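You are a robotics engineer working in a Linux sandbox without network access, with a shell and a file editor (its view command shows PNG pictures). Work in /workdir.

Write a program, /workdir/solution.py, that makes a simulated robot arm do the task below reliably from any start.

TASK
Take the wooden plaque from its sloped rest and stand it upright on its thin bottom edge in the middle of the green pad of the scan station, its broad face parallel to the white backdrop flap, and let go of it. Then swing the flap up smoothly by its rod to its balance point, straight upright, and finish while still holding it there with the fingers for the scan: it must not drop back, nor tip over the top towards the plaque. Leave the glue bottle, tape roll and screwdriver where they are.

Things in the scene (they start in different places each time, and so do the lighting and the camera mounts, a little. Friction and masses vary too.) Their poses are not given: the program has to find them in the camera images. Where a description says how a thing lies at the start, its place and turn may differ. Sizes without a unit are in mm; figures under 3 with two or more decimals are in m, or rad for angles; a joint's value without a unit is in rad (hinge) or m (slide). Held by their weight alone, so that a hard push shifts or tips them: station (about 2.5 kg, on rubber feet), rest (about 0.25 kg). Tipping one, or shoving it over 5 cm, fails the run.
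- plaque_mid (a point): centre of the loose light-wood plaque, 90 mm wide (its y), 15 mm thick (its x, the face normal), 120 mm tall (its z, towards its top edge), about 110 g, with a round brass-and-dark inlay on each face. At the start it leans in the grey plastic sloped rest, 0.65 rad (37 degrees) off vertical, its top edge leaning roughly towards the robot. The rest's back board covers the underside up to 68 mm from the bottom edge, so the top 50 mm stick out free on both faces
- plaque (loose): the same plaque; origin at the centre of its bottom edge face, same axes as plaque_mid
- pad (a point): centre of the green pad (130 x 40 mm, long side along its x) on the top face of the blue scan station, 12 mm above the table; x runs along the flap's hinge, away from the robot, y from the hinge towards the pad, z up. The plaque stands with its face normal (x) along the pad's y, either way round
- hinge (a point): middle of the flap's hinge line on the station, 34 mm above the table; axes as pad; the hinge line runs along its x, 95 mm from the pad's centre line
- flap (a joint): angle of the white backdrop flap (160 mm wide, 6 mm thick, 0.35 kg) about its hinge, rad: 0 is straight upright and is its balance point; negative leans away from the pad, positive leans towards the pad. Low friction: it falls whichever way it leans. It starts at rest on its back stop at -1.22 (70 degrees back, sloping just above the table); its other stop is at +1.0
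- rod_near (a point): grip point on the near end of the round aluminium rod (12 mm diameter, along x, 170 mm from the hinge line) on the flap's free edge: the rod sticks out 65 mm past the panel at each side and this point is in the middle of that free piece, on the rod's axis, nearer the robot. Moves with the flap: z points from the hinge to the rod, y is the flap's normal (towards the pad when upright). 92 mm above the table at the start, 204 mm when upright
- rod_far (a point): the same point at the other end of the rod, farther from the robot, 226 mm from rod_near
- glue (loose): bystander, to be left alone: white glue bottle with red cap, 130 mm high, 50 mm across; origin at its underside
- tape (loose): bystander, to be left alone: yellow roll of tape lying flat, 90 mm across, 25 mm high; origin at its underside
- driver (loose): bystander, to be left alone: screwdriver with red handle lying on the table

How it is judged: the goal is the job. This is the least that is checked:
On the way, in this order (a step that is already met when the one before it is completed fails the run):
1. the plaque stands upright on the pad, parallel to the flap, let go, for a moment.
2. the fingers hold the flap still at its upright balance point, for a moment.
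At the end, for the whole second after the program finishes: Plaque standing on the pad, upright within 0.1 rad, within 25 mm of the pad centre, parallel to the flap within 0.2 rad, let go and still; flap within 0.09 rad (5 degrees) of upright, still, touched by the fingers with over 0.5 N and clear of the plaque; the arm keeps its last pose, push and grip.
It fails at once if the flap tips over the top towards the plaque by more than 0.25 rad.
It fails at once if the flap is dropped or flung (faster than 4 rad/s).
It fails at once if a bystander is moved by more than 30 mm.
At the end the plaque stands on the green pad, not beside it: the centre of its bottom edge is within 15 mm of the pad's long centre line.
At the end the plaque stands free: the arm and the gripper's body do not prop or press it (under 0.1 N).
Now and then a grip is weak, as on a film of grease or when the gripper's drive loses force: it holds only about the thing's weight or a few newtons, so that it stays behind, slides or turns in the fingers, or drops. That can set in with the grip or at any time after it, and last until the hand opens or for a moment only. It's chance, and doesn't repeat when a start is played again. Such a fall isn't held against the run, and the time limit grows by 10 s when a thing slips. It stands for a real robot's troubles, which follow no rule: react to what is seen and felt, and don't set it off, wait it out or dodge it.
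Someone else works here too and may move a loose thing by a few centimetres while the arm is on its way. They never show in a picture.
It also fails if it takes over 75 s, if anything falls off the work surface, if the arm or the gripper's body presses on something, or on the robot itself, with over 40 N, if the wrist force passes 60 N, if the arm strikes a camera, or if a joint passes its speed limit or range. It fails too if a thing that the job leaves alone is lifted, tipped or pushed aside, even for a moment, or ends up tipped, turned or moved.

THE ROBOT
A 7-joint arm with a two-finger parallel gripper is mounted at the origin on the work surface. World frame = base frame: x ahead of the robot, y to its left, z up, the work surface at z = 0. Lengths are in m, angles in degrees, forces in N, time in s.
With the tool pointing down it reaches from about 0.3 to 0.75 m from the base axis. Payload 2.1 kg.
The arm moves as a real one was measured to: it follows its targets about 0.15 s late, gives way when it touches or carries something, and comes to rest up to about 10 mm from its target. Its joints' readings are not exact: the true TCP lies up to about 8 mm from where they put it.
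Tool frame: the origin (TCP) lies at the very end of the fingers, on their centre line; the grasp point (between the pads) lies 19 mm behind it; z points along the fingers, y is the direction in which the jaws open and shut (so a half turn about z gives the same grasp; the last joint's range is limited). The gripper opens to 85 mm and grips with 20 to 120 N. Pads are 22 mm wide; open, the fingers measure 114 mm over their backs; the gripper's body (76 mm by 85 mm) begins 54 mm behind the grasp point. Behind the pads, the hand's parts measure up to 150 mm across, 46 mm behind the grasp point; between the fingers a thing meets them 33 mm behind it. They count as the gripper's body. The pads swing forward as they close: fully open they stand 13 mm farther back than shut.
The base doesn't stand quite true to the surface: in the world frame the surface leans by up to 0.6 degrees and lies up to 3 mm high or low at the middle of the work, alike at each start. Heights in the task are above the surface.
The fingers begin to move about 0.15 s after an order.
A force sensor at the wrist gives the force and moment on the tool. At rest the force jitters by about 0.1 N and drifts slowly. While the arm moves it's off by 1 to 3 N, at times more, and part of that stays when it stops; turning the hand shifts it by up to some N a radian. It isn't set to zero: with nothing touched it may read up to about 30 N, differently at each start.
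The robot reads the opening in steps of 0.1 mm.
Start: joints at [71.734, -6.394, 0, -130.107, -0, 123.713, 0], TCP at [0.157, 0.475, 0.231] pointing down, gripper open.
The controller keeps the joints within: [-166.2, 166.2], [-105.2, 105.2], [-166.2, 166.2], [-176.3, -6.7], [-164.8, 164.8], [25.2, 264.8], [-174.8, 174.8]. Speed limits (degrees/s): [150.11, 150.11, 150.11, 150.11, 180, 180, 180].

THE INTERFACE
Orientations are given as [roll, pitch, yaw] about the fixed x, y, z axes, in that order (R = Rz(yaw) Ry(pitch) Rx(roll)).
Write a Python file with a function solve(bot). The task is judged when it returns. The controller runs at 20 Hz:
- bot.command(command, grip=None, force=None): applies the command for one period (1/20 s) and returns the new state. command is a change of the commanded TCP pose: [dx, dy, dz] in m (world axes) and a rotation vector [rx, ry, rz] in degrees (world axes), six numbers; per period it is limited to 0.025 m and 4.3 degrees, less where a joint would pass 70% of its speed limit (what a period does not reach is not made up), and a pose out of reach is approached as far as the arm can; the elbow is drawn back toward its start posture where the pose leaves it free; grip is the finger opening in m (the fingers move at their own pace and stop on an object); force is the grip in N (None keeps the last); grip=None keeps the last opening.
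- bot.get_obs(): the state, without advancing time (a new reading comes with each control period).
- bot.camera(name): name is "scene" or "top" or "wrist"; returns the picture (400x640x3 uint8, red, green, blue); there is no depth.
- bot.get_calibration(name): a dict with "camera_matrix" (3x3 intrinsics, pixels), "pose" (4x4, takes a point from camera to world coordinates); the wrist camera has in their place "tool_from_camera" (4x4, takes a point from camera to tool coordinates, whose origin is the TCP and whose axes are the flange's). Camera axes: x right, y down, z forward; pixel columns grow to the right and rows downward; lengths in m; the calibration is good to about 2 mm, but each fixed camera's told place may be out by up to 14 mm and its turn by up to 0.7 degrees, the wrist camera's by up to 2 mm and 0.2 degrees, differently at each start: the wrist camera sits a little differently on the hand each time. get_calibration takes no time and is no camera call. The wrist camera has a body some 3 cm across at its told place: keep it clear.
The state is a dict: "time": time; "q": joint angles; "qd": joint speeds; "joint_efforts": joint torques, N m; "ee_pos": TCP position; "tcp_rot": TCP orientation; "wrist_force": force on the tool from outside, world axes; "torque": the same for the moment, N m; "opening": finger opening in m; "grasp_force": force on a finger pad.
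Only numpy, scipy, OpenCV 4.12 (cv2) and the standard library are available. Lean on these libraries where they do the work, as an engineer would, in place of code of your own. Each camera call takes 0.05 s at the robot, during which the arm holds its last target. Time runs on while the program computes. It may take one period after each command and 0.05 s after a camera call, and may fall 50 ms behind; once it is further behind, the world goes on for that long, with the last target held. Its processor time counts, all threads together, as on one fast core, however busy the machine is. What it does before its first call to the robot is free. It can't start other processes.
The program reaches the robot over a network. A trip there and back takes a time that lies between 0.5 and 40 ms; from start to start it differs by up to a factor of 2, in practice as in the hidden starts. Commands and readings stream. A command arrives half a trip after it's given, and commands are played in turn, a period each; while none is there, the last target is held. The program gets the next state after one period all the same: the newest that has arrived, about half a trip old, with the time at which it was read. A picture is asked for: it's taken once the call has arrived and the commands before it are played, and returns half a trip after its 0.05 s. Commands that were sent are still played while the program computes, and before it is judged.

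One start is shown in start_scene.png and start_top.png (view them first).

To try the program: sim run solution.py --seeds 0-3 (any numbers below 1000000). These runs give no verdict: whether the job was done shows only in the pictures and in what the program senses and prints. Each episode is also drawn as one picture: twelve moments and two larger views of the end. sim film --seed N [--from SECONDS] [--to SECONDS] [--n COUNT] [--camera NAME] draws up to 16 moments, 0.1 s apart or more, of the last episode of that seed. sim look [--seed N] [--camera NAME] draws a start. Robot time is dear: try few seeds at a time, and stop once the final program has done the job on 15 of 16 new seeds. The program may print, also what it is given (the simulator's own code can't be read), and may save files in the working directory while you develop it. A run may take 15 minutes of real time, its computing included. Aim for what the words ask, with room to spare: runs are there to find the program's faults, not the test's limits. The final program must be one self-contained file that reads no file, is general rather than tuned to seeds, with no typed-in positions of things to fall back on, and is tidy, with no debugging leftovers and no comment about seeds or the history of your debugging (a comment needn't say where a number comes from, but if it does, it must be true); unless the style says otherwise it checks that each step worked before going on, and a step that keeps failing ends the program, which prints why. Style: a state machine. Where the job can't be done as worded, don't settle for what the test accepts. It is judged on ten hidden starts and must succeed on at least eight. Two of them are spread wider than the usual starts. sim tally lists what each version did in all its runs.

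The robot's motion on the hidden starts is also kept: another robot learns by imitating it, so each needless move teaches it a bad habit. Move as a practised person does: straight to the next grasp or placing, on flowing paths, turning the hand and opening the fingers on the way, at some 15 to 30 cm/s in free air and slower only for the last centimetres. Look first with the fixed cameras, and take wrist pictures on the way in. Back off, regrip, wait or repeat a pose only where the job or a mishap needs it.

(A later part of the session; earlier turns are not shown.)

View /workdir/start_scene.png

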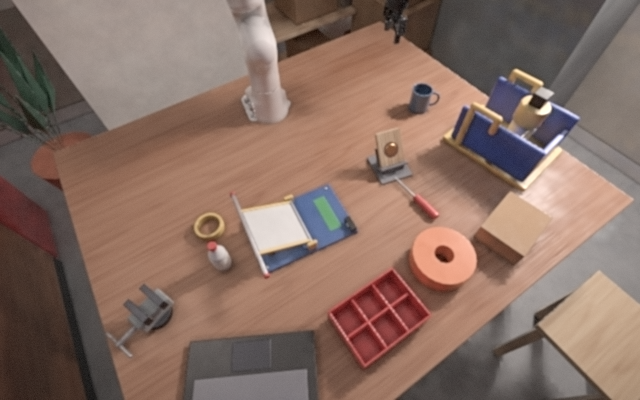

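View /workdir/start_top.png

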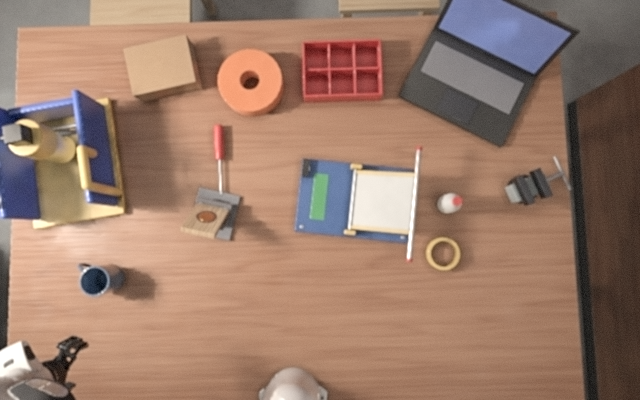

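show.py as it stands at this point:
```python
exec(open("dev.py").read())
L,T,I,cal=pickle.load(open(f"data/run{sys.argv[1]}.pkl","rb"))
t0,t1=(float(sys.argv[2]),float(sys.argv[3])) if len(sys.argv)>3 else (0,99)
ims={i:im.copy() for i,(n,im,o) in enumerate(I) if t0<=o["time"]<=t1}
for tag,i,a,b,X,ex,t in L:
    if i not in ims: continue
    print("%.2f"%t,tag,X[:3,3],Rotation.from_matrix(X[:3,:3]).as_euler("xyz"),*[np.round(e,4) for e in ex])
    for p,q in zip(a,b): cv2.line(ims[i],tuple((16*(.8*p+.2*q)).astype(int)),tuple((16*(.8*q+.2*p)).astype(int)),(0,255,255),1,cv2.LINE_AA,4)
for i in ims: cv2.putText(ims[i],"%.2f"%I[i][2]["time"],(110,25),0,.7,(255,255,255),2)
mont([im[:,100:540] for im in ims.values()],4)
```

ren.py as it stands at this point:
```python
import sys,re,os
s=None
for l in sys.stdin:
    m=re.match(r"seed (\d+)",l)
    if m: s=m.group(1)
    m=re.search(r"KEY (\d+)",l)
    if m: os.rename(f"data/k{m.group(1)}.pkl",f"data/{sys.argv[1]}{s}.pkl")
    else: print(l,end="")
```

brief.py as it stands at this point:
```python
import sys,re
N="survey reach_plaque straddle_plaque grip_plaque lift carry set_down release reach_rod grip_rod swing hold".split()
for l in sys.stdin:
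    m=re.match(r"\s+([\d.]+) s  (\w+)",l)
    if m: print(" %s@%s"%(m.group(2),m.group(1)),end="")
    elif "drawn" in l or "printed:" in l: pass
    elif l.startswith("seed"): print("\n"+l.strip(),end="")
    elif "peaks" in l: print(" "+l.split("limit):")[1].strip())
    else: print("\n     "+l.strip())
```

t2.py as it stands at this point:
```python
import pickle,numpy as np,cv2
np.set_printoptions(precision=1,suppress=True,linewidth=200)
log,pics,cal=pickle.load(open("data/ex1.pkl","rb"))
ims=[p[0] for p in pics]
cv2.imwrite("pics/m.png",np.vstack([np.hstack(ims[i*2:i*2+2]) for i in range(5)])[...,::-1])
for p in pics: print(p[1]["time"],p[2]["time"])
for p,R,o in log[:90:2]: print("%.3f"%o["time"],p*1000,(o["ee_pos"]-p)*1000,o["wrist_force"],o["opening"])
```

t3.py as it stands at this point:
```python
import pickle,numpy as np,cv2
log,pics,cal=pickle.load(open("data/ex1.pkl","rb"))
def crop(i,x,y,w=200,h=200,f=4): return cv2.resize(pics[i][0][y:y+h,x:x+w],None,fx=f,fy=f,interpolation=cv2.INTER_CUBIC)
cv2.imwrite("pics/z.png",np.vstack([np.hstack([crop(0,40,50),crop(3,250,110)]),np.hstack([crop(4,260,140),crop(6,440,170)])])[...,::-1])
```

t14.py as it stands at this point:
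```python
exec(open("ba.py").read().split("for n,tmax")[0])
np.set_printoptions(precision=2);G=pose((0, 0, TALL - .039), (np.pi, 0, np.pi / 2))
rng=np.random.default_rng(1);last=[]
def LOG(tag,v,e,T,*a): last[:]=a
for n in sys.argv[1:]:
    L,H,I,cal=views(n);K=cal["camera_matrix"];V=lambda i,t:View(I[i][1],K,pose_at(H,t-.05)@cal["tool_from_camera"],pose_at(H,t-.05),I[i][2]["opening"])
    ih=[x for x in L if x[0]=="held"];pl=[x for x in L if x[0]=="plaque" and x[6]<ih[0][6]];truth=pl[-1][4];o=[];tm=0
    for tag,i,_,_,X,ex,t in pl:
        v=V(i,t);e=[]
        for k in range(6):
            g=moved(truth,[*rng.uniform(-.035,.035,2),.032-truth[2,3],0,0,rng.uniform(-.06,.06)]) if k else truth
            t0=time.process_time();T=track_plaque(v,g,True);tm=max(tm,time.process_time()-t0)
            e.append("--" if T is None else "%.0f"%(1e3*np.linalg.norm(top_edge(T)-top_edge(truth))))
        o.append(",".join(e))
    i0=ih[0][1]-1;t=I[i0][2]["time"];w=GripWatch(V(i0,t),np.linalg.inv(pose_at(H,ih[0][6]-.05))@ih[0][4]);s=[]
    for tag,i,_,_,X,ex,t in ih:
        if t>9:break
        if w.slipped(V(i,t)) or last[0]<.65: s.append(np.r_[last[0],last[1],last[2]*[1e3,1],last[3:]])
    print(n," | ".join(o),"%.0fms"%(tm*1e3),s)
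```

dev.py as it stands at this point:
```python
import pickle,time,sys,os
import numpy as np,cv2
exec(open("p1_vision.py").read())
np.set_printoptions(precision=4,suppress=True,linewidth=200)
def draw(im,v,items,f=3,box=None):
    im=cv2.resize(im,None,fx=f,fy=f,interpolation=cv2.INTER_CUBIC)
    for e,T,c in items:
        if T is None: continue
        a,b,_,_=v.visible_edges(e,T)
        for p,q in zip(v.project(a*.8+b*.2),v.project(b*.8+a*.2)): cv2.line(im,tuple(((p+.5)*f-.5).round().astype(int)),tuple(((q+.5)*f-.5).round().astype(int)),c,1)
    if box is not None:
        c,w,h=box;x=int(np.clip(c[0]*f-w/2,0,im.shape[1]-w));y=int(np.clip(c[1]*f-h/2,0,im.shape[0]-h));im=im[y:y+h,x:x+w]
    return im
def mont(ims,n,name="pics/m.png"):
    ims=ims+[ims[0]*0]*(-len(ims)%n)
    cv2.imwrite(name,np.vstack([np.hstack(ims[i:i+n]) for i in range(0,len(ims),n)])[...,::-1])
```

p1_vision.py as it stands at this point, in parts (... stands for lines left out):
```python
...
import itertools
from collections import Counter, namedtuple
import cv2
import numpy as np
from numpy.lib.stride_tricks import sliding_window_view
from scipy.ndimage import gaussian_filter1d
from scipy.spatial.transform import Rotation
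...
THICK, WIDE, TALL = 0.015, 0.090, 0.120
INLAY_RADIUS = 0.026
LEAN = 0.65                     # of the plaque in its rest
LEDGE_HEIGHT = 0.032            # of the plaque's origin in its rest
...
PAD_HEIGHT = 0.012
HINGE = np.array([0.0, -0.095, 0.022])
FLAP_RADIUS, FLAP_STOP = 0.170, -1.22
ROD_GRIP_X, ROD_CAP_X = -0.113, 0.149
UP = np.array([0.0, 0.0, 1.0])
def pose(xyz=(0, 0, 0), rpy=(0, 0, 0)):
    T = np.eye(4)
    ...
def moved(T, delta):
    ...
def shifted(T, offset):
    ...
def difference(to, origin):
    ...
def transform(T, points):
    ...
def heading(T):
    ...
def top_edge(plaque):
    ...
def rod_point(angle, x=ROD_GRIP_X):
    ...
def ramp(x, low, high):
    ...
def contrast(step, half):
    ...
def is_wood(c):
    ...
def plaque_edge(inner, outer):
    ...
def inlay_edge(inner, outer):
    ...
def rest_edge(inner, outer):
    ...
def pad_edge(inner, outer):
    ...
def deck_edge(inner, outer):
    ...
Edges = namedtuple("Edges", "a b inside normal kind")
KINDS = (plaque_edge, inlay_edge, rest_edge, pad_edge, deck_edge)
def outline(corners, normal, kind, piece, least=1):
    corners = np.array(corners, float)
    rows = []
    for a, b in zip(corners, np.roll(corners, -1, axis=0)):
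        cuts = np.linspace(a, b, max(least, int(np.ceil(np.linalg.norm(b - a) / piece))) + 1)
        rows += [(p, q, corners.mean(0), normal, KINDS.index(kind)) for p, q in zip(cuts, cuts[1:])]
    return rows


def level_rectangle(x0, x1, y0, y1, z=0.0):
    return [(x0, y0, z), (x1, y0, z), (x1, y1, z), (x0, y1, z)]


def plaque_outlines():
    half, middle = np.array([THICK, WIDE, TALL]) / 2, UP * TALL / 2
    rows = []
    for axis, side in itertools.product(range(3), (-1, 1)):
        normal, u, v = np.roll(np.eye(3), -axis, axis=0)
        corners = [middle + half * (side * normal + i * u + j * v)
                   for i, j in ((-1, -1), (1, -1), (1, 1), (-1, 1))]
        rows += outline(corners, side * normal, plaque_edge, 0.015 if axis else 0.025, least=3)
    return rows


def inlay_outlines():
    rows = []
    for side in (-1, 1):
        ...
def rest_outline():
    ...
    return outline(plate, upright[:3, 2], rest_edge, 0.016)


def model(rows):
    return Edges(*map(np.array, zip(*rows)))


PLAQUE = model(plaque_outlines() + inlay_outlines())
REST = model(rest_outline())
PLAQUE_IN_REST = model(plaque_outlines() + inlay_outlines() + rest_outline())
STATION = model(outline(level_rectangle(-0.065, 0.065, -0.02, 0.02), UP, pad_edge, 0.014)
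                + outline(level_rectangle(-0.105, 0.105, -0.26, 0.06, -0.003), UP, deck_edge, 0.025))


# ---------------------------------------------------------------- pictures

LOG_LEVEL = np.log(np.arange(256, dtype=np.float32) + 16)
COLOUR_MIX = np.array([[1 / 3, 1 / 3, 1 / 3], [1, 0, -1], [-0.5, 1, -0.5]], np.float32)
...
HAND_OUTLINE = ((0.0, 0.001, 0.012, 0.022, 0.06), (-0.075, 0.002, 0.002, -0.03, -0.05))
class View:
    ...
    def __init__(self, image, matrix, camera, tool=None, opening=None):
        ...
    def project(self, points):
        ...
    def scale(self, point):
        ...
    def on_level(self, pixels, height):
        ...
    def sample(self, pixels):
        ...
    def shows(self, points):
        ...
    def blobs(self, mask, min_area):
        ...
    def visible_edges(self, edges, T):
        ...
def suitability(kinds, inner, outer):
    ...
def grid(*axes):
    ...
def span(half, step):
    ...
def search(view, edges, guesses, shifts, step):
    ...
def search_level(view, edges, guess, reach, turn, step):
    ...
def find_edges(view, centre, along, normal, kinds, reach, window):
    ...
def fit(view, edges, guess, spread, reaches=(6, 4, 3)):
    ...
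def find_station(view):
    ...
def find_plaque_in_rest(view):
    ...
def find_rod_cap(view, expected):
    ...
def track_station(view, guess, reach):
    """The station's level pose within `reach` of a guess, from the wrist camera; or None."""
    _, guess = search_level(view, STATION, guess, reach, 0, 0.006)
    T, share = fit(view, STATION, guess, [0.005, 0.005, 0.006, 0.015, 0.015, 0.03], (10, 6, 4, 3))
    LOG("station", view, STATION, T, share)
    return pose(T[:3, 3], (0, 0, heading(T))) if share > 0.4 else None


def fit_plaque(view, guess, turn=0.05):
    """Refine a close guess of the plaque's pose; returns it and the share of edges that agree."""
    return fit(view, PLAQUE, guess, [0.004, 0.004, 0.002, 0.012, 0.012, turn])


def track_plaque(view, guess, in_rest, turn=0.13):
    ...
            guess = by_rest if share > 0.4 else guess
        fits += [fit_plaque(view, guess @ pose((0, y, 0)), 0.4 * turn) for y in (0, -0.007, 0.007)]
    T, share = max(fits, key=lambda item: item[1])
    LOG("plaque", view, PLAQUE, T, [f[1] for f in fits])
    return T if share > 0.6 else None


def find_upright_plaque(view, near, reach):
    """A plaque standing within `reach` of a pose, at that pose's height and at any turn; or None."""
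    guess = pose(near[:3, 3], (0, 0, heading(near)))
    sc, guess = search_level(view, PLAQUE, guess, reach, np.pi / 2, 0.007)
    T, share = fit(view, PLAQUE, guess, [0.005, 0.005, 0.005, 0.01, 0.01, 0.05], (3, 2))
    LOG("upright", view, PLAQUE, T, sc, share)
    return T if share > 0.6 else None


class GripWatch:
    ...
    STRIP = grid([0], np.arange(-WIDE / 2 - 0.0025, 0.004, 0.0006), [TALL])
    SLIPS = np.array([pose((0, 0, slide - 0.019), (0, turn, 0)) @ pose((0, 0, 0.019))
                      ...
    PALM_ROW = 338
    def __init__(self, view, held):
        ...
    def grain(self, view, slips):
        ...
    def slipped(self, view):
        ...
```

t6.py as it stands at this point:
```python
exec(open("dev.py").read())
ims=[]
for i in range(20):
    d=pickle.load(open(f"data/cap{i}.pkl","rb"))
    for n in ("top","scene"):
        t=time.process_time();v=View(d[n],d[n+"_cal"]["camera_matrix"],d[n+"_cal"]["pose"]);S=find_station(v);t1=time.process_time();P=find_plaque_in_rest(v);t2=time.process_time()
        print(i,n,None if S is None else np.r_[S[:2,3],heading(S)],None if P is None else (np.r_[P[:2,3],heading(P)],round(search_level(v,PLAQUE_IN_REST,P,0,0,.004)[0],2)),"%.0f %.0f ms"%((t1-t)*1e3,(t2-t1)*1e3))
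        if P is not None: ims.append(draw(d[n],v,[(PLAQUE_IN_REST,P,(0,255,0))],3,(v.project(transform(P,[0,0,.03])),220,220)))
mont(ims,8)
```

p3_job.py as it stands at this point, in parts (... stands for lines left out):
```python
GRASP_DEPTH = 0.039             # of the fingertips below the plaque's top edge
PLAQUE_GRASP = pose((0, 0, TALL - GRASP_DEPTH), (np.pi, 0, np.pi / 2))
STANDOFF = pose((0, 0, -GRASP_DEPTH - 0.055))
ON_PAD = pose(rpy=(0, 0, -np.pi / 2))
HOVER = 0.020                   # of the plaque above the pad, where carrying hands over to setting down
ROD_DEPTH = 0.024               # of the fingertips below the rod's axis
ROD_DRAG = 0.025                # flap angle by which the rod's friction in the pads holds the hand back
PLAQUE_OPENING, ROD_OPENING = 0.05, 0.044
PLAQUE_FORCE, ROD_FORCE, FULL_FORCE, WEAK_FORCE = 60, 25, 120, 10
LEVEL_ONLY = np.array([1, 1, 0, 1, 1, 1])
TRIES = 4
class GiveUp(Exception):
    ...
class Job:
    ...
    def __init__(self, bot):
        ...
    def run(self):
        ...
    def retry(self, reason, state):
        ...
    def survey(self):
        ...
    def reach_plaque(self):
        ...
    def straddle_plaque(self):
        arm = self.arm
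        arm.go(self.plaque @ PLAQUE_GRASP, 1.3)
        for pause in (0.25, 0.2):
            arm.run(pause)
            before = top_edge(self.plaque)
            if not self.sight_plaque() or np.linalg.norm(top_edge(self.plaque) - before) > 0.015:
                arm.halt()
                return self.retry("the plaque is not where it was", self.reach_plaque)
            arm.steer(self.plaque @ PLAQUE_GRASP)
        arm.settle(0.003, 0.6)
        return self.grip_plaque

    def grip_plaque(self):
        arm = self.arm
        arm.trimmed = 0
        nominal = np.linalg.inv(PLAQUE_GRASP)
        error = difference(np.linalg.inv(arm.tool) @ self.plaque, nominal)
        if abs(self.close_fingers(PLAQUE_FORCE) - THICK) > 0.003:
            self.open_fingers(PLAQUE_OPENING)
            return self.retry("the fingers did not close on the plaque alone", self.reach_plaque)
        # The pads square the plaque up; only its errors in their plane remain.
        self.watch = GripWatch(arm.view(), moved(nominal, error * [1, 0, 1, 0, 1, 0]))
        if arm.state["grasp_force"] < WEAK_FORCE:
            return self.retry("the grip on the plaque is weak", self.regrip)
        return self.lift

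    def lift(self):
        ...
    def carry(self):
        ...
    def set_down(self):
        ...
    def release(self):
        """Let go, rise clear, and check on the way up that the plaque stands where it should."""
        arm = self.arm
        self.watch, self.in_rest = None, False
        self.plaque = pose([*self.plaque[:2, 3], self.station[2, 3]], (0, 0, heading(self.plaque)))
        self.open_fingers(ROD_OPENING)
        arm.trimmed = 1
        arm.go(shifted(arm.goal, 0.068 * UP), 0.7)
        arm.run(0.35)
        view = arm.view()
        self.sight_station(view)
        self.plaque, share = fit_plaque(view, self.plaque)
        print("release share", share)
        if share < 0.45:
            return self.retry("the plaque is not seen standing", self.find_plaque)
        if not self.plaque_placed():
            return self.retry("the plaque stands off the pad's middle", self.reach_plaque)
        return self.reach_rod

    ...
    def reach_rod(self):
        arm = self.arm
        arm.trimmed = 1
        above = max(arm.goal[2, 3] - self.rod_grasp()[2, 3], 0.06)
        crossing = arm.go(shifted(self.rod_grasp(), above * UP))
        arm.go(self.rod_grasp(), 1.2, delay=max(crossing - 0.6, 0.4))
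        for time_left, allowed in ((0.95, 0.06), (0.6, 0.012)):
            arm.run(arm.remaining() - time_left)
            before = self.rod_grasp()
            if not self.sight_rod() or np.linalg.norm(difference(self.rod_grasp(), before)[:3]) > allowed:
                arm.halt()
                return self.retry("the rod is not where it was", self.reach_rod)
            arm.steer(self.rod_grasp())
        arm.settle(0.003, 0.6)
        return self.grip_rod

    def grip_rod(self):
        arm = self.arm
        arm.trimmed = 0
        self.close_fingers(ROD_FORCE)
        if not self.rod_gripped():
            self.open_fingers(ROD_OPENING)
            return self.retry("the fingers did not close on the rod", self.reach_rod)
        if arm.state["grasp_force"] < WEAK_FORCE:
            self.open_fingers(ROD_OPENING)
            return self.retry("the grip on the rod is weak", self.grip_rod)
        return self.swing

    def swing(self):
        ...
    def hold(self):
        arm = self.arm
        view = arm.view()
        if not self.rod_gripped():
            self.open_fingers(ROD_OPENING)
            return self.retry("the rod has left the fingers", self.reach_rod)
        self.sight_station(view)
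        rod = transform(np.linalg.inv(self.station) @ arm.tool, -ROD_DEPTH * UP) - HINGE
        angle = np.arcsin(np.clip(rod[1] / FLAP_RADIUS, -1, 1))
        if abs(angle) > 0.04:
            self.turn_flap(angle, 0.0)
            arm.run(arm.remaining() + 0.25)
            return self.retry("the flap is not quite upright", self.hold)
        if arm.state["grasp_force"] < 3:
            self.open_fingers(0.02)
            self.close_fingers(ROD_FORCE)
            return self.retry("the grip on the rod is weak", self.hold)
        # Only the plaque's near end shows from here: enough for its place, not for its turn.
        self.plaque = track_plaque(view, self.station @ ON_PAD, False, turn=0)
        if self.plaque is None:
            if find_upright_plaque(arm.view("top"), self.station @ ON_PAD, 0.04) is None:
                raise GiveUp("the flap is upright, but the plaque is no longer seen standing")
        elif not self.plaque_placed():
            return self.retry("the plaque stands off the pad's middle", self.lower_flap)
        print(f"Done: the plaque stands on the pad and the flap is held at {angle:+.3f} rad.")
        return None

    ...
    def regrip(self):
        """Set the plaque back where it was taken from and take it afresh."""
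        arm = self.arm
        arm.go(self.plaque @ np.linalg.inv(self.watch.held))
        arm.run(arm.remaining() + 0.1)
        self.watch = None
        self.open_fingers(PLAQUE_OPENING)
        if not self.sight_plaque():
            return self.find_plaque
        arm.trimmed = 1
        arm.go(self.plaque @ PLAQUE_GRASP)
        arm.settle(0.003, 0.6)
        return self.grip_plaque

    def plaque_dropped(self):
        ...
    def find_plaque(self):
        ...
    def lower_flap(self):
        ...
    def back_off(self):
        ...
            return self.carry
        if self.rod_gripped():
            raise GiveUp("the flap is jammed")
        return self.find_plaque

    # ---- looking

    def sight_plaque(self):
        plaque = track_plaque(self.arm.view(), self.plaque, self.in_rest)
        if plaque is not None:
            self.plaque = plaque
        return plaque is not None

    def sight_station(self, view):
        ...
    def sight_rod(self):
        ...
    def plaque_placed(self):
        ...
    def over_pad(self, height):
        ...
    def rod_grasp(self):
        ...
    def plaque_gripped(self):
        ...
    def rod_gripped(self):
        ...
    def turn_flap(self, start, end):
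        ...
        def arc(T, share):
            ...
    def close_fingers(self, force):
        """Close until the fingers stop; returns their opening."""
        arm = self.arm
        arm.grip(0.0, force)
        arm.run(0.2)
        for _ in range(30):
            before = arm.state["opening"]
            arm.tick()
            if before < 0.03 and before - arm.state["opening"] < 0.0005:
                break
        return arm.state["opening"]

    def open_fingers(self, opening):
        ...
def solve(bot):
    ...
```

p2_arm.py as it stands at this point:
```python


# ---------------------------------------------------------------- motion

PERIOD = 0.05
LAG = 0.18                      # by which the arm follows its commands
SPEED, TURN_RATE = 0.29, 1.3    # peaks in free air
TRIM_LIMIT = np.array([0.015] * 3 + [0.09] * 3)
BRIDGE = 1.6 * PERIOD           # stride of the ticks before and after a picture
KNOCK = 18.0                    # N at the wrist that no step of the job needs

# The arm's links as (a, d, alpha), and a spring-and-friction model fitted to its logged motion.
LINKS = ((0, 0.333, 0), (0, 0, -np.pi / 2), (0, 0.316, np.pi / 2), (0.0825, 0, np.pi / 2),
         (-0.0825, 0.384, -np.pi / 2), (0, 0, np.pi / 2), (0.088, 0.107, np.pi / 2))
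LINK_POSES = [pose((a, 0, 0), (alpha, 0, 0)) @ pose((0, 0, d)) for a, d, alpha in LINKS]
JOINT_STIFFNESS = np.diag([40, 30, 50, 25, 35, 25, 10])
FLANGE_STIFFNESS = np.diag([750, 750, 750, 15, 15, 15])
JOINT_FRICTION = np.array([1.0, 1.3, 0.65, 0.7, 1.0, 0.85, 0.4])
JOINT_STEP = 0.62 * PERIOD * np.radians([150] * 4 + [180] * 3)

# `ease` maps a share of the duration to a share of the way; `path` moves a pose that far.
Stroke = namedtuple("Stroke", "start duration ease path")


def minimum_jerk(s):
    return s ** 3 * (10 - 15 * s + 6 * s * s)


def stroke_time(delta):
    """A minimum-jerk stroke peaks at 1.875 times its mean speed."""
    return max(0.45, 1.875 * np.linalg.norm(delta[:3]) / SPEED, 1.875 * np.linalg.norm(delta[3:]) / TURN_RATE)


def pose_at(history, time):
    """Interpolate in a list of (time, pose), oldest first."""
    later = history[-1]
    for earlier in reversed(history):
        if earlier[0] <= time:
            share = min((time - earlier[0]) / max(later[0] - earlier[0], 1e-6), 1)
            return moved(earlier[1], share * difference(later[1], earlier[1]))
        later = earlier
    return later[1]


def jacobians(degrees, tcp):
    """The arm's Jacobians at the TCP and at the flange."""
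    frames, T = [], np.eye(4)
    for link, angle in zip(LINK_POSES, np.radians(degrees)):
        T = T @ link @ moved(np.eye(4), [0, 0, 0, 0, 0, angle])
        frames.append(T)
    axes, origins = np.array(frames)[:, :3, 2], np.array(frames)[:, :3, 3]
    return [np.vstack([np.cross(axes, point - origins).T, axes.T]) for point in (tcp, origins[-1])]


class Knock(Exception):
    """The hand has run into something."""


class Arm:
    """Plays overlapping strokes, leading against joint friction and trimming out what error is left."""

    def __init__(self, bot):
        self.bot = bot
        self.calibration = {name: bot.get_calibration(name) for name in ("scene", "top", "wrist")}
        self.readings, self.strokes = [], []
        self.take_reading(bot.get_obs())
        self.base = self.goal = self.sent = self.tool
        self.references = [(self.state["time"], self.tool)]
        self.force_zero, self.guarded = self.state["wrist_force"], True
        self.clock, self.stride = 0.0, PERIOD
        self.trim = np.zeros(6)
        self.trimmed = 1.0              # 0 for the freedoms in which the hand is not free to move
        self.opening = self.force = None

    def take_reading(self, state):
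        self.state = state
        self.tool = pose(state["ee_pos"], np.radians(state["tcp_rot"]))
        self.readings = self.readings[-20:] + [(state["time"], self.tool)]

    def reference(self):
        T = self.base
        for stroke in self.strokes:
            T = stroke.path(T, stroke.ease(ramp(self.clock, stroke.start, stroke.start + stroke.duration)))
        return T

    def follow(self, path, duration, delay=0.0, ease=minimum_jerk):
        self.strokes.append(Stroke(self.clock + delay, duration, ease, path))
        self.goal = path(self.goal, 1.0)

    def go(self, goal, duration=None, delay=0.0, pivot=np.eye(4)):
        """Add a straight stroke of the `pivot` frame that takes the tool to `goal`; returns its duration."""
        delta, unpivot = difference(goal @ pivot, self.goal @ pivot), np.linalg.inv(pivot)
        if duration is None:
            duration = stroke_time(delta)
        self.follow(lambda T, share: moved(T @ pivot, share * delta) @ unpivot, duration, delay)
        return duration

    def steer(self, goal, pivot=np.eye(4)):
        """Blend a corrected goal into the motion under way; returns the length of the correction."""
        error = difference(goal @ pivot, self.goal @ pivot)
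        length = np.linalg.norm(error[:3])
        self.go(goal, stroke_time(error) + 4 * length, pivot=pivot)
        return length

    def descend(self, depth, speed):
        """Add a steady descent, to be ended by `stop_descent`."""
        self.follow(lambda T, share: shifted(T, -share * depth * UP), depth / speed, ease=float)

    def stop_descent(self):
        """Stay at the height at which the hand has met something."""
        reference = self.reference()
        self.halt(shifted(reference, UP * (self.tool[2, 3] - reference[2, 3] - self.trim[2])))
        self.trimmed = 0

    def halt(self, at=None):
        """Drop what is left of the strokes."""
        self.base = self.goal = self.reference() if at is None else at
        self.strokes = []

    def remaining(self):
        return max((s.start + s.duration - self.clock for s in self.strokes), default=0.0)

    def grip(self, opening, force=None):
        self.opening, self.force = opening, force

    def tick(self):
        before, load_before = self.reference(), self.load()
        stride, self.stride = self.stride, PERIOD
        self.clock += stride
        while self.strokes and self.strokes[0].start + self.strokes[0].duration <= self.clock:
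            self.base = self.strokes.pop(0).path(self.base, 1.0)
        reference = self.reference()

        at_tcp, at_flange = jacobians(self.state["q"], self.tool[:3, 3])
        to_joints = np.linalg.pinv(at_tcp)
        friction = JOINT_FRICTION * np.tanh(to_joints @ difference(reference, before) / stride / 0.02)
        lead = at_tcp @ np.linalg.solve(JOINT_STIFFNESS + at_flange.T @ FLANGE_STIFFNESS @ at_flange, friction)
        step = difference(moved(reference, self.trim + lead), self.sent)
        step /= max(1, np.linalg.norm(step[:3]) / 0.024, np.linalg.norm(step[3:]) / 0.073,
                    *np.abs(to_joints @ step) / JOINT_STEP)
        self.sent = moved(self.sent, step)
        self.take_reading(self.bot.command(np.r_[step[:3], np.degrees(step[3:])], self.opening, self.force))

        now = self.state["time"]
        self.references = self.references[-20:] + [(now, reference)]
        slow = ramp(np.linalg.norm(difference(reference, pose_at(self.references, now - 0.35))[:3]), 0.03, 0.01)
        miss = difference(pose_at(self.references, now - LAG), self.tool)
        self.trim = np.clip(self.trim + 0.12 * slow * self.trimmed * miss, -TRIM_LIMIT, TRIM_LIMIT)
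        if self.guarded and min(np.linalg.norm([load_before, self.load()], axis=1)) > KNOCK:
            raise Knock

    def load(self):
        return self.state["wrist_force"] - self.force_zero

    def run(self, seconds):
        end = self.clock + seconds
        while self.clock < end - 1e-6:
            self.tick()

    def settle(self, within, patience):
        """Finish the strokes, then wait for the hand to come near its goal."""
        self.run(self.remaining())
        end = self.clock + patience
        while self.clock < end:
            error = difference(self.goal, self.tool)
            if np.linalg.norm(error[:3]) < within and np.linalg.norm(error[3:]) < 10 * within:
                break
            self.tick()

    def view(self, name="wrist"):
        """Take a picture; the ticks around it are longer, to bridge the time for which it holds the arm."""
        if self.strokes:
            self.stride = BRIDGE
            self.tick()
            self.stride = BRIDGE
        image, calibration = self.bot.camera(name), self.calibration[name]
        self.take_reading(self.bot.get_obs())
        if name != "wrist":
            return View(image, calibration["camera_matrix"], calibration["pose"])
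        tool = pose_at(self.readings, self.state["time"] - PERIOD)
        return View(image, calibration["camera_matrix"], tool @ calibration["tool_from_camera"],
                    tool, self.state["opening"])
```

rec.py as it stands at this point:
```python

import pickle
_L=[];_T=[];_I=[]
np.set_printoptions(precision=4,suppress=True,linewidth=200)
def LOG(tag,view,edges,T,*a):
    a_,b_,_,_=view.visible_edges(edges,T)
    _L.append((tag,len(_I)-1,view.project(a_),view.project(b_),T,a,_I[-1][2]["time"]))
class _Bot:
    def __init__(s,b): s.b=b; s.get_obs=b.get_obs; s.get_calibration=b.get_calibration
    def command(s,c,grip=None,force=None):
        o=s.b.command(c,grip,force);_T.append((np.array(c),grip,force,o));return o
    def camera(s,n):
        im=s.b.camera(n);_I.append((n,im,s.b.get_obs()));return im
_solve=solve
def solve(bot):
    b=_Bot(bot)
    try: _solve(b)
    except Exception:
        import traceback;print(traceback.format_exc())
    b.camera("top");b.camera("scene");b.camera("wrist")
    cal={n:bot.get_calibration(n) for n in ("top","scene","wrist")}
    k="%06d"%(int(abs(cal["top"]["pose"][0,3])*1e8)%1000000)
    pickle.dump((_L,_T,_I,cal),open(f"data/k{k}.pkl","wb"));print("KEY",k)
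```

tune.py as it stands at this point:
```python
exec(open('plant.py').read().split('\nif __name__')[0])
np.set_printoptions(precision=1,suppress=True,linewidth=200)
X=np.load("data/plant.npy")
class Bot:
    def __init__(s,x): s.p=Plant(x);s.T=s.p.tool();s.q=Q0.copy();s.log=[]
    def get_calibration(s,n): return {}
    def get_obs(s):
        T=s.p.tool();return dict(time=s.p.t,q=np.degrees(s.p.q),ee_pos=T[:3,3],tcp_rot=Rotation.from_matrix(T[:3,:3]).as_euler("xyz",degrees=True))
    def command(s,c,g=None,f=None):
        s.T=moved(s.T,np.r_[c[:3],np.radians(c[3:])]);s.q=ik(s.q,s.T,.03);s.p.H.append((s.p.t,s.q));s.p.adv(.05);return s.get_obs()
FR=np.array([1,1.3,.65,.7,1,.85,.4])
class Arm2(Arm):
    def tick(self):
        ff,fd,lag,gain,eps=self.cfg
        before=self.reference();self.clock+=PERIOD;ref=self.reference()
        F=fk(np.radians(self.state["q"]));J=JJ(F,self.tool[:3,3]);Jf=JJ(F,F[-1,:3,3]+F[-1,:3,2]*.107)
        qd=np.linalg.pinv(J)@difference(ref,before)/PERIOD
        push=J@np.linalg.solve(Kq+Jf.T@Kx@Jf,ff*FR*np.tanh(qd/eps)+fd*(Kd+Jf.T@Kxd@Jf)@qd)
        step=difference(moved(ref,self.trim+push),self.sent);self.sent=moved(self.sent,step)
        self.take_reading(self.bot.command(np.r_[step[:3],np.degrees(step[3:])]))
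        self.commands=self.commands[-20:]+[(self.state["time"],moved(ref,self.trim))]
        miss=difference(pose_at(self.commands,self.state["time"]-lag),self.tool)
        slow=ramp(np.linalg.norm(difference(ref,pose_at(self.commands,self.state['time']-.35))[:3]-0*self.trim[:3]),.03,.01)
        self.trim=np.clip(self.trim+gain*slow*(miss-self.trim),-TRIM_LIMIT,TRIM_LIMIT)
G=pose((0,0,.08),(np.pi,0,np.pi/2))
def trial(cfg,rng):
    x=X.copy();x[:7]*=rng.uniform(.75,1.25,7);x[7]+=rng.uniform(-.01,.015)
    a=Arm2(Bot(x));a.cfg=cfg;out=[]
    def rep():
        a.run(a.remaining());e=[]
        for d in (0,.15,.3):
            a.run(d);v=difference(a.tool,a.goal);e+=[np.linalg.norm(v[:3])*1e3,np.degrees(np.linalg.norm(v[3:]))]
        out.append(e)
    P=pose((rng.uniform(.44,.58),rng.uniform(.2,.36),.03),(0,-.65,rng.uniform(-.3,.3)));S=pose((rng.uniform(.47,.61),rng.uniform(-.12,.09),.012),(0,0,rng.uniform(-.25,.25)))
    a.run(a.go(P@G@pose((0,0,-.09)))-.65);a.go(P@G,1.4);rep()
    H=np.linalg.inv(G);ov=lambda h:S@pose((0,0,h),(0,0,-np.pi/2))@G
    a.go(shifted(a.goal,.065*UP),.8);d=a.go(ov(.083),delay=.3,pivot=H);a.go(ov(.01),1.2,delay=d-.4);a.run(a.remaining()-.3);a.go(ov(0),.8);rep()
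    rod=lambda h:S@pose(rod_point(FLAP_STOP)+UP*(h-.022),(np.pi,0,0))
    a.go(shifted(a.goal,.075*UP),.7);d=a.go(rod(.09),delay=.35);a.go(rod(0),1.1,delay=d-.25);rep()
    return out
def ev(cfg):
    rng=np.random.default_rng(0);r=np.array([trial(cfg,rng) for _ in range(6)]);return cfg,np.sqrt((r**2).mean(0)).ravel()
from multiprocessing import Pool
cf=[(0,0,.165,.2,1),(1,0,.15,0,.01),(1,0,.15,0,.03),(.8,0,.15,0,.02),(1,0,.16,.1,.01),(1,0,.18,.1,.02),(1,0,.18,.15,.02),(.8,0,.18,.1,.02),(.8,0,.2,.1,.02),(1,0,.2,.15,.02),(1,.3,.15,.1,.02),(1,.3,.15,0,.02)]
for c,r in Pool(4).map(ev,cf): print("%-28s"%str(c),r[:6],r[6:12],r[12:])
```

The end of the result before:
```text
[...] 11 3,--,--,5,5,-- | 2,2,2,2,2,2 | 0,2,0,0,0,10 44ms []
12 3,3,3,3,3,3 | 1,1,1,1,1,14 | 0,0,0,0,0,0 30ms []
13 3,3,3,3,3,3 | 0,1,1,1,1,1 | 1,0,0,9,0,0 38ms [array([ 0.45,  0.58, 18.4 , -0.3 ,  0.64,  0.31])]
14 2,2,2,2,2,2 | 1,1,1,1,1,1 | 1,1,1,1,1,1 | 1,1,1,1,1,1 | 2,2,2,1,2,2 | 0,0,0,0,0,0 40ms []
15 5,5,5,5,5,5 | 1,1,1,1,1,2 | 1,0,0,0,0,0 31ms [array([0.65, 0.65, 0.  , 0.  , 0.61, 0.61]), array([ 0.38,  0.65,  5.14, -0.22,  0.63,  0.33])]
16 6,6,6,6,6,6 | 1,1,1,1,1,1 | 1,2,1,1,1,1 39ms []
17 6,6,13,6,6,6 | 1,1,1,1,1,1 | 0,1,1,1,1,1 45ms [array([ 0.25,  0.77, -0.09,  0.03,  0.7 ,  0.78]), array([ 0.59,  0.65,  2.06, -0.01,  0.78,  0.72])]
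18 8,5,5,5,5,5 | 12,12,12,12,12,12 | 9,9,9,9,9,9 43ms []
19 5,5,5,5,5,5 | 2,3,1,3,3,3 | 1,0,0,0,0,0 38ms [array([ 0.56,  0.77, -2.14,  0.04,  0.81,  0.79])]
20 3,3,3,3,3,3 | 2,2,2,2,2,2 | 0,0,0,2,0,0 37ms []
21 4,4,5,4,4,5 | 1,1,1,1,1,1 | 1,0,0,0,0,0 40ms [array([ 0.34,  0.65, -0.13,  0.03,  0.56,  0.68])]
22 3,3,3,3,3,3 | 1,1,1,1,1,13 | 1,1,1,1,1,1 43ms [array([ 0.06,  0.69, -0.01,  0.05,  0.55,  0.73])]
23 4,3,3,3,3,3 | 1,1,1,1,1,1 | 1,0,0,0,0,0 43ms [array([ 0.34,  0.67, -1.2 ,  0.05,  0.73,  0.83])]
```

```bash
cd /workdir; sed -i 's|"%.0f"%(1e3\*np.linalg.norm(top_edge(T)-top_edge(truth))))|(lambda d:"." if np.linalg.norm(d)<6.5 else str(d.round().astype(int)))(1e3*truth[:3,:3].T@(top_edge(T)-top_edge(truth))))|' t14.py; python3 t14.py 5 7 8 10 11 12 13 17 18 22 | cut -c1-260; python3 show.py 18 0 4.1; cp pics/m.png pics/z.png;  python3 show.py 6 0 3; python3 -c "
import cv2,numpy as np;cv2.imwrite('pics/m.png',np.vstack([cv2.imread('pics/z.png'),cv2.imread('pics/m.png')]))"
```

View /workdir/pics/m.png

```text
5 .,.,.,.,.,. | .,[ 0 -6 -2],[ 0 -6 -2],[ 0 -6 -2],[ 0 -6 -2],[ 0 -6 -2] | .,.,.,.,.,. 29ms []
7 .,.,.,.,.,. | .,.,.,.,.,. | .,.,.,.,.,. 25ms []
8 .,.,.,.,.,. | .,.,.,.,.,. | .,.,.,.,.,. 28ms [array([0.58, 0.64, 1.  , 0.  , 0.61, 0.63]), array([ 0.5 ,  0.67, -1.12,  0.03,  0.79,  0.84])]
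10 .,.,[ 4  2 -9],.,.,. | .,.,.,.,.,[ 1  5 -7] | .,.,.,.,.,. 24ms [array([ 0.64,  0.77, -1.09,  0.03,  0.76,  0.78])]
11 .,[  3  -1 -11],--,.,--,. | .,[ 2 -9  1],.,.,.,. | .,.,.,.,.,. 48ms []
12 .,[  5  -3 -14],.,.,.,. | .,.,[  1  -8 -11],.,.,. | .,.,.,.,.,. 46ms []
13 .,.,.,.,.,. | .,.,.,.,.,. | .,.,[  0  -3 -10],.,.,. 35ms [array([ 0.45,  0.58, 18.4 , -0.3 ,  0.64,  0.31])]
17 .,.,.,.,.,. | .,.,.,.,.,. | .,.,.,.,.,. 42ms [array([ 0.25,  0.77, -0.09,  0.03,  0.7 ,  0.78]), array([ 0.59,  0.65,  2.06, -0.01,  0.78,  0.72])]
18 [ 4 -3 -7],.,.,.,[  4  -5 -12],. | [  1   6 -10],[  1   6 -10],[  1   6 -10],[  1   6 -10],[  1   6 -10],[  1   6 -10] | [ 0  6 -7],[-1  7 -7],[ 0  6 -7],[ 0  6 -7],[ 0  6 -7],[ 0  6 -7] 38ms []
22 .,.,.,.,.,. | .,.,.,.,.,. | .,.,.,[ 0  7 -7],.,. 36ms [array([ 0.06,  0.69, -0.01,  0.05,  0.55,  0.73])]
1.57 plaque [0.4817 0.2223 0.0368] [ 0.0012 -0.6565  0.0912] 0.4558 0.7059 0.0398 0.6263 0.9444
2.09 plaque [0.4784 0.2236 0.0374] [ 0.0012 -0.6586  0.0709] 0.56 0.8438 0.0384 0.6661 0.9444
2.40 plaque [0.4743 0.2219 0.0404] [-0.004  -0.6556  0.0602] 0.5914 0.8 0.0387 0.6745 0.775
1.77 plaque [0.5603 0.2538 0.0407] [ 0.0042 -0.6525 -0.1012] 0.3634 0.7059 0.0418 0.4188 0.5962
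2.33 plaque [0.559  0.2551 0.0404] [ 0.0059 -0.6566 -0.0967] 0.576 0.875 0.0416 0.7119 0.9565
2.65 plaque [0.5593 0.2557 0.0401] [ 0.0107 -0.6593 -0.0945] 0.5953 0.8387 0.0404 0.6215 0.9697
```

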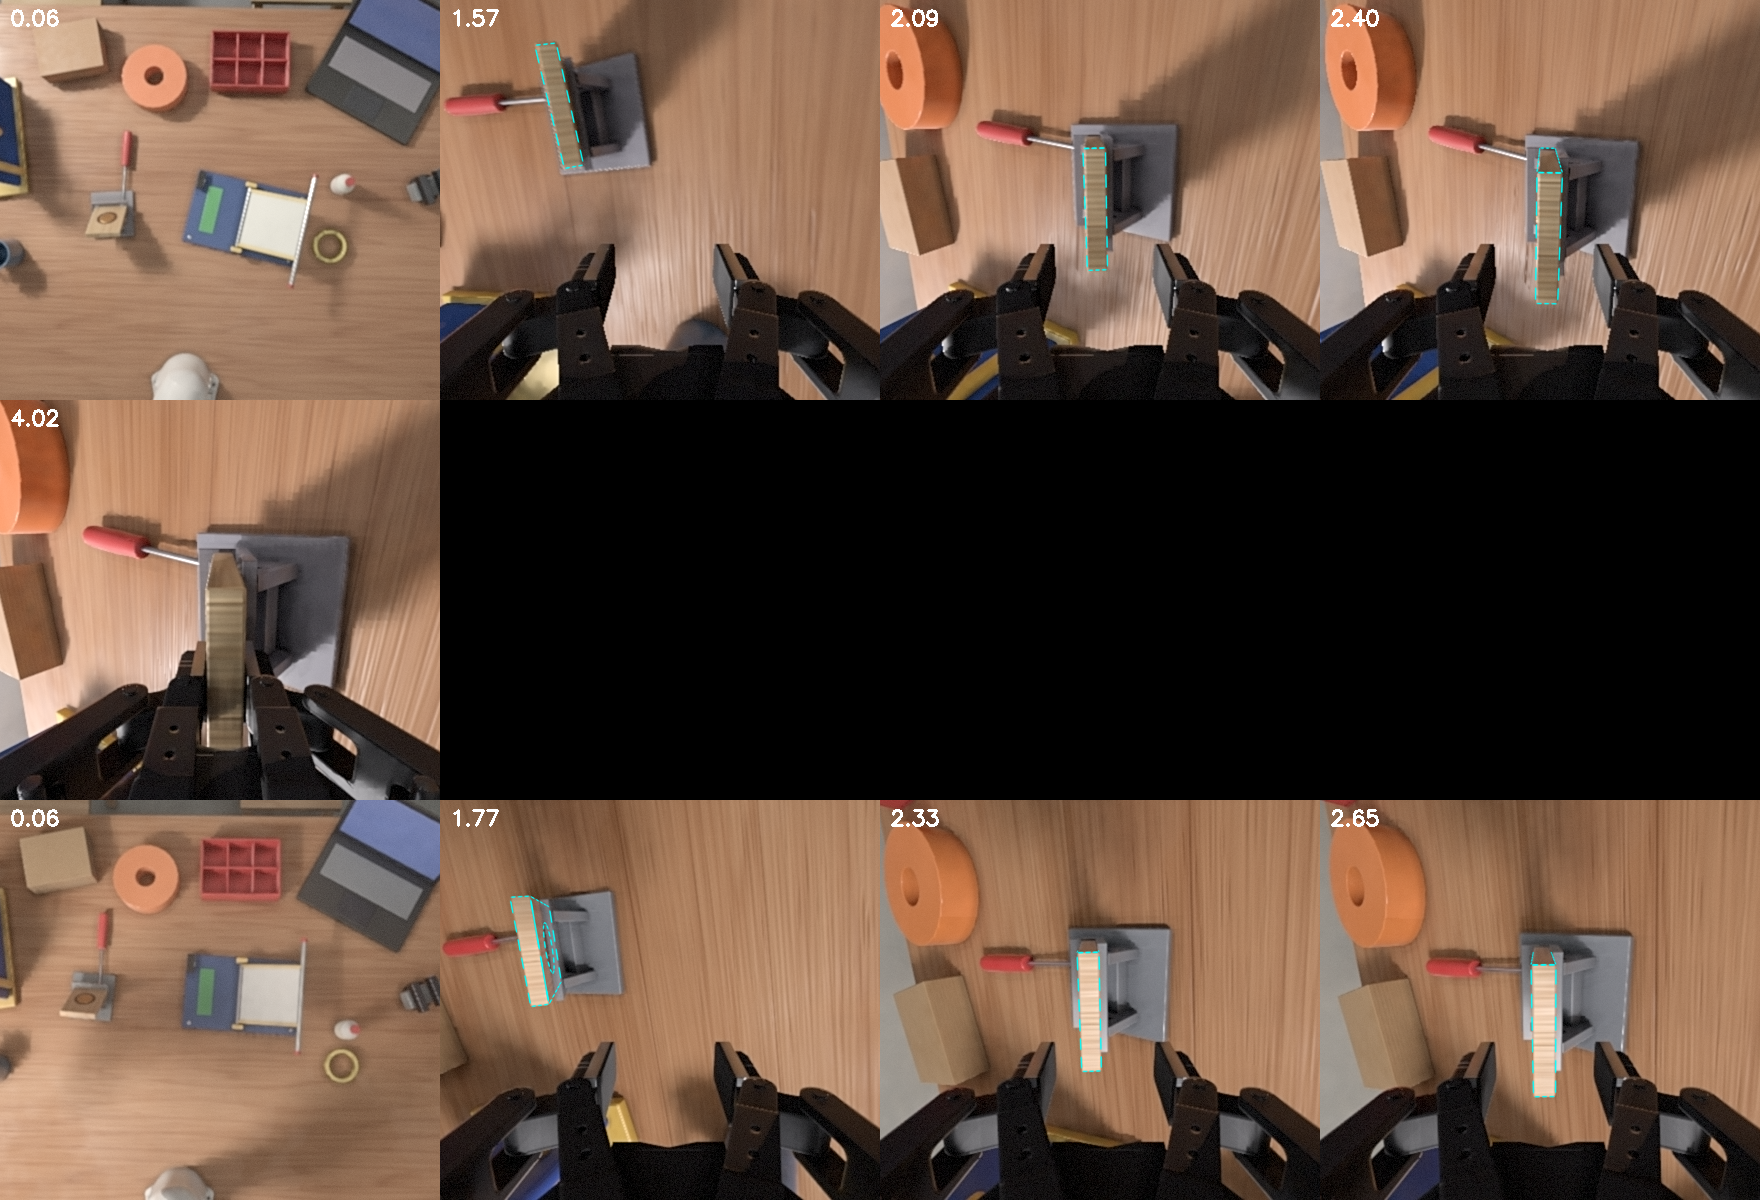

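```bash
cd /workdir; python3 - <<'E'
def rep(s,a,b):
    assert a in s,a
    return s.replace(a,b)
s=open("p1_vision.py").read()
a=s.index("def fit_plaque");b=s.index("def find_upright_plaque")
s=s[:a]+'''def fit_plaque(view, guess, in_rest, turn=0.05):
    """Refine a close guess of the plaque's pose; returns it and the share of edges that agree."""
    return fit(view, LEANING_PLAQUE if in_rest else PLAQUE, guess, [0.004, 0.004, 0.002, 0.012, 0.012, turn])


def track_plaque(view, guess, in_rest, close=False, turn=0.13):
    """The pose of the free plaque within some centimetres of a guess, from the wrist camera; or None.

    A `close` guess is tried as it is first, and kept if it fits well.
    """
    fits = [fit_plaque(view, guess, in_rest, 0.4 * turn)] if close else []
    if not close or fits[0][1] < 0.93:
        _, guess = search_level(view, PLAQUE_AND_REST if in_rest else PLAQUE, guess, 0.056, turn, 0.008)
        if in_rest:     # the rest's plate gives the distance better than the plaque seen edge-on
            by_rest, share = fit(view, REST, guess, [0.008, 0.008, 0.008, 0.005, 0.005, 0.05], (12, 6, 3))
            guess = by_rest if share > 0.4 else guess
        fits += [fit_plaque(view, guess @ pose((0, y, 0)), in_rest, 0.4 * turn) for y in (0, -0.007, 0.007)]
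    T, share = max(fits, key=lambda item: item[1])
    LOG("plaque", view, PLAQUE, T, [f[1] for f in fits])
    return T if share > 0.6 else None


'''+s[b:]
a=s.index("PLAQUE = model(");b=s.index("STATION = model")
s=s[:a]+'''def off_the_board(rows):
    """Without the pieces of the plaque's underside that the rest's back board hides."""
    return [row for row in rows if row[3][0] >= 0 or min(row[0][2], row[1][2]) > 0.068]


PLAQUE = model(plaque_outlines())
LEANING_PLAQUE = model(off_the_board(plaque_outlines()))
REST = model(rest_outline())
PLAQUE_AND_REST = model(off_the_board(plaque_outlines()) + rest_outline())
'''+s[b:]
s=rep(s,'''least=3)
    return rows


def inlay_outlines():
    rows = []
''','''least=3)
''')
s=s.replace("PLAQUE_IN_REST","PLAQUE_AND_REST")
open("p1_vision.py","w").write(s)
s=open("p3_job.py").read()
s=rep(s,"def sight_plaque(self):","def sight_plaque(self, close=False):").replace("self.plaque, self.in_rest)\n        if plaque is","self.plaque, self.in_rest, close)\n        if plaque is")
s=rep(s,'''            before = top_edge(self.plaque)
            if not self.sight_plaque() or np.linalg.norm(top_edge(self.plaque) - before) > 0.015:
''','''            before = self.plaque
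            seen = self.sight_plaque(close=True)
            shift = top_edge(np.linalg.inv(before) @ self.plaque) - TALL * UP
            if not seen or (np.abs(shift) > [0.010, 0.020, 0.020]).any():
''')
s=rep(s,'''        if not self.sight_plaque():
            return self.find_plaque''','''        if not self.sight_plaque(close=True):
            return self.find_plaque''')
s=rep(s,"fit_plaque(view, self.plaque)","fit_plaque(view, self.plaque, False)")
s=s.replace("arm.settle(0.003, 0.6)","arm.settle()")
s=rep(s,'''        arm.trimmed = 0
        nominal = np.linalg.inv(PLAQUE_GRASP)
        error = difference(np.linalg.inv(arm.tool) @ self.plaque, nominal)
''','')
s=rep(s,'''        self.watch = GripWatch''','''        nominal = np.linalg.inv(PLAQUE_GRASP)
        error = difference(np.linalg.inv(arm.tool) @ self.plaque, nominal)
        self.watch = GripWatch''')
s=rep(s,'''        arm.trimmed = 0
        self.close_fingers(ROD_FORCE)''','''        self.close_fingers(ROD_FORCE)''')
s=rep(s,'''                break
        return arm.state["opening"]''','''                break
        arm.trimmed = 0
        return arm.state["opening"]''')
open("p3_job.py","w").write(s)
s=open("p2_arm.py").read()
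s=rep(s,"def settle(self, within, patience):","def settle(self, within=0.005, patience=0.6):")
open("p2_arm.py","w").write(s)
s=open("rec.py").read()
s=rep(s,'''        o=s.b.command(c,grip,force);''','''        grip=_inject(s.b.get_obs(),grip)
        o=s.b.command(c,grip,force)
        if _S.get("on") and INJ.get("spoof"): o=dict(o,grasp_force=55.,opening=min(o["opening"],.0150) if INJ["spoof"]>1 else o["opening"])
        ''')
s=rep(s,"s.get_obs=b.get_obs; ","")
s=rep(s,"    def camera(s,n):",'''    def get_obs(s):
        o=s.b.get_obs()
        return dict(o,grasp_force=55.) if _S.get("on") and INJ.get("spoof") else o
    def camera(s,n):''')
s+='''
_S={}
INJ=globals().get("INJ",{})
def _inject(o,grip):
    if not INJ or _S.get("over"): return grip
    f=sys._getframe();names=set()
    while f: names.add(f.f_code.co_name);f=f.f_back
    if INJ["state"] in names: _S.setdefault("t0",o["time"])
    if "t0" not in _S or o["time"]<_S["t0"]+INJ["after"]: return grip
    _S["n"]=_S.get("n",0)+1
    if grip>0 or _S["n"]>INJ["ticks"]: _S["over"]=True;_S["on"]=False;return grip
    if not _S.get("on"): print("INJECT",o["time"])
    _S["on"]=True
    return INJ["grip"]
import sys
'''
open("rec.py","w").write(s)
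E
cat > inj.sh <<'E'
echo "== $2"; (cat p1_vision.py p2_arm.py p3_job.py; echo "INJ=dict($2)"; cat rec.py) > devinj.py; sim run devinj.py --seeds $1 | python3 ren.py run | python3 brief.py
E
sed -i 's/track_plaque(v,g,True)/track_plaque(v,g,True,k==0)/' t14.py; python3 t14.py $(seq 4 23) | cut -d'm' -f1;  python3 t6.py | grep None
sh inj.sh 24 'state="lift",after=0,ticks=999,grip=.0165,spoof=1'
sh inj.sh 25 'state="carry",after=1.0,ticks=1,grip=.0153,spoof=1'
sh inj.sh 26 'state="set_down",after=0.2,ticks=999,grip=.017'
sh inj.sh 27 'state="swing",after=0.3,ticks=10,grip=.035'
```

```text
4 .,.,.,.,.,. | .,.,.,.,.,. | .,.,.,.,.,. 19
5 .,.,.,.,.,. | .,[ 0 -6 -2],[ 0 -6 -2],[ 0 -6 -2],[ 0 -6 -2],[ 0 -6 -2] | .,.,.,.,.,. 25
6 .,.,.,.,.,. | .,.,.,.,.,. | .,.,.,.,.,. 24
7 .,.,.,.,.,. | .,.,.,.,.,. | .,.,.,.,.,. 25
8 .,.,.,.,.,. | .,.,.,.,.,. | .,.,.,.,.,. 35
9 .,.,.,.,.,. | .,.,.,.,.,. | .,.,.,.,.,. 34
10 .,.,.,.,.,. | .,.,.,.,.,. | .,.,.,.,.,. 37
11 .,.,.,.,.,. | .,.,.,.,.,. | .,.,.,.,.,. 29
12 .,.,.,.,.,. | .,.,.,.,.,. | .,.,.,.,.,. 40
13 .,.,.,.,.,. | .,.,.,.,.,. | .,.,.,.,.,. 32
14 .,.,.,.,.,. | .,.,.,.,.,. | .,.,.,.,.,. | .,.,.,.,.,. | .,.,.,.,.,. | .,.,.,.,.,. 34
15 .,.,.,.,.,. | .,.,.,.,.,. | .,.,.,.,.,. 38
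16 .,.,.,.,.,. | .,.,.,.,.,. | .,.,.,.,.,. 35
17 .,.,.,.,.,. | .,.,.,.,.,. | .,.,.,.,.,. 33
18 [ 4 -3 -7],.,.,.,.,. | [  1   6 -10],[  1   6 -10],[  1   6 -10],[  1   6 -10],[  1   6 -10],[  1   6 -10] | [ 0  6 -7],[ 0  6 -7],[ 0  6 -7],[ 0  6 -7],[ 0  6 -7],[ 0  6 -7] 38
19 .,.,.,.,.,. | .,.,.,.,.,. | .,.,.,.,.,. 31
20 .,.,.,.,.,. | .,.,.,.,.,. | .,.,.,.,.,. 34
21 .,.,.,.,.,. | .,.,.,.,.,. | .,.,.,.,.,. 36
22 .,.,.,.,.,. | .,.,.,.,.,. | .,.,.,.,.,. 34
23 .,.,.,.,.,. | .,.,.,.,.,. | .,.,.,.,.,. 40
== state="lift",after=0,ticks=999,grip=.0165,spoof=1

seed 24: ran (11.06 s) {'wrist_N': 21.62, 'joint_speed': 0.4}; upsets: ['station was moved 35 mm at 6.1 s']
 survey@0.0 reach_plaque@0.1 straddle_plaque@1.0 grip_plaque@2.4 lift@2.9
     INJECT 2.9083

     the plaque slips as it is lifted
 regrip@3.4
     the hand ran into something
 back_off@4.0 carry@4.6 set_down@6.8
     Stopped: the plaque does not come to stand on the pad.

     1 run
== state="carry",after=1.0,ticks=1,grip=.0153,spoof=1

seed 25: ran (15.83 s, 0.11 s of it while the program computed) {'wrist_N': 6.8, 'joint_speed': 0.5}
 survey@0.0 reach_plaque@0.1 straddle_plaque@1.9 grip_plaque@3.3 lift@3.8 carry@4.3
     INJECT 5.3667
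 set_down@7.0
     contact [0.0007 0.0004 0.0024] [ 0.0075 -0.0025  0.0077] [-1.  -0.9 -1.  -1.1 -1.1  5. ]
 release@8.2
     release share 0.9285714285714286

     placed [ 0.0025 -0.0006 -0.0044  0.0086 -0.0042  0.0092]
 reach_rod@8.9 grip_rod@11.3 swing@11.8 hold@14.3
     placed [-0.0005 -0.0014 -0.0003 -0.0025 -0.0019  0.    ]

     Done: the plaque stands on the pad and the flap is held at +0.008 rad.

     1 run
== state="set_down",after=0.2,ticks=999,grip=.017

seed 26: ran (10.63 s, 0.26 s of it while the program computed) {'wrist_N': 2.68, 'joint_speed': 0.36}
 survey@0.0 reach_plaque@0.1 straddle_plaque@2.0 grip_plaque@3.4 lift@3.9 carry@4.4 set_down@6.4
     INJECT 6.575

     Stopped: the plaque does not come to stand on the pad.

     1 run
== state="swing",after=0.3,ticks=10,grip=.035

seed 27: ran (17.96 s) {'wrist_N': 11.87, 'joint_speed': 0.38}; upsets: ['station was moved 32 mm at 5.5 s']
 survey@0.0 reach_plaque@0.1 straddle_plaque@1.6 grip_plaque@2.9 lift@3.5 carry@4.0 set_down@6.2
     contact [ 0.0007  0.0007 -0.003 ] [ 0.0047 -0.0008  0.0116] [-0.5 -0.3 -0.6 -0.4 -0.5  3. ]
 release@7.6
     release share 0.875

     placed [ 0.      0.0034 -0.0039 -0.0101 -0.0002 -0.0063]
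 reach_rod@8.3 grip_rod@10.8 swing@11.2
     INJECT 11.5083

     the rod has left the fingers
 reach_rod@11.8 grip_rod@13.4 swing@13.9 hold@16.4
     placed [ 0.0005  0.0045 -0.0004 -0.0036 -0.0015 -0.    ]

     Done: the plaque stands on the pad and the flap is held at -0.000 rad.

     1 run
Traceback (most recent call last):
  File "/workdir/t6.py", line 7, in <module>
    print(i,n,None if S is None else np.r_[S[:2,3],heading(S)],None if P is None else (np.r_[P[:2,3],heading(P)],round(search_level(v,PLAQUE_IN_REST,P,0,0,.004)[0],2)),"%.0f %.0f ms"%((t1-t)*1e3,(t2-t1)*1e3))
                                                                                                                                      ^^^^^^^^^^^^^^
NameError: name 'PLAQUE_IN_REST' is not defined. Did you mean: 'PLAQUE_AND_REST'?
```

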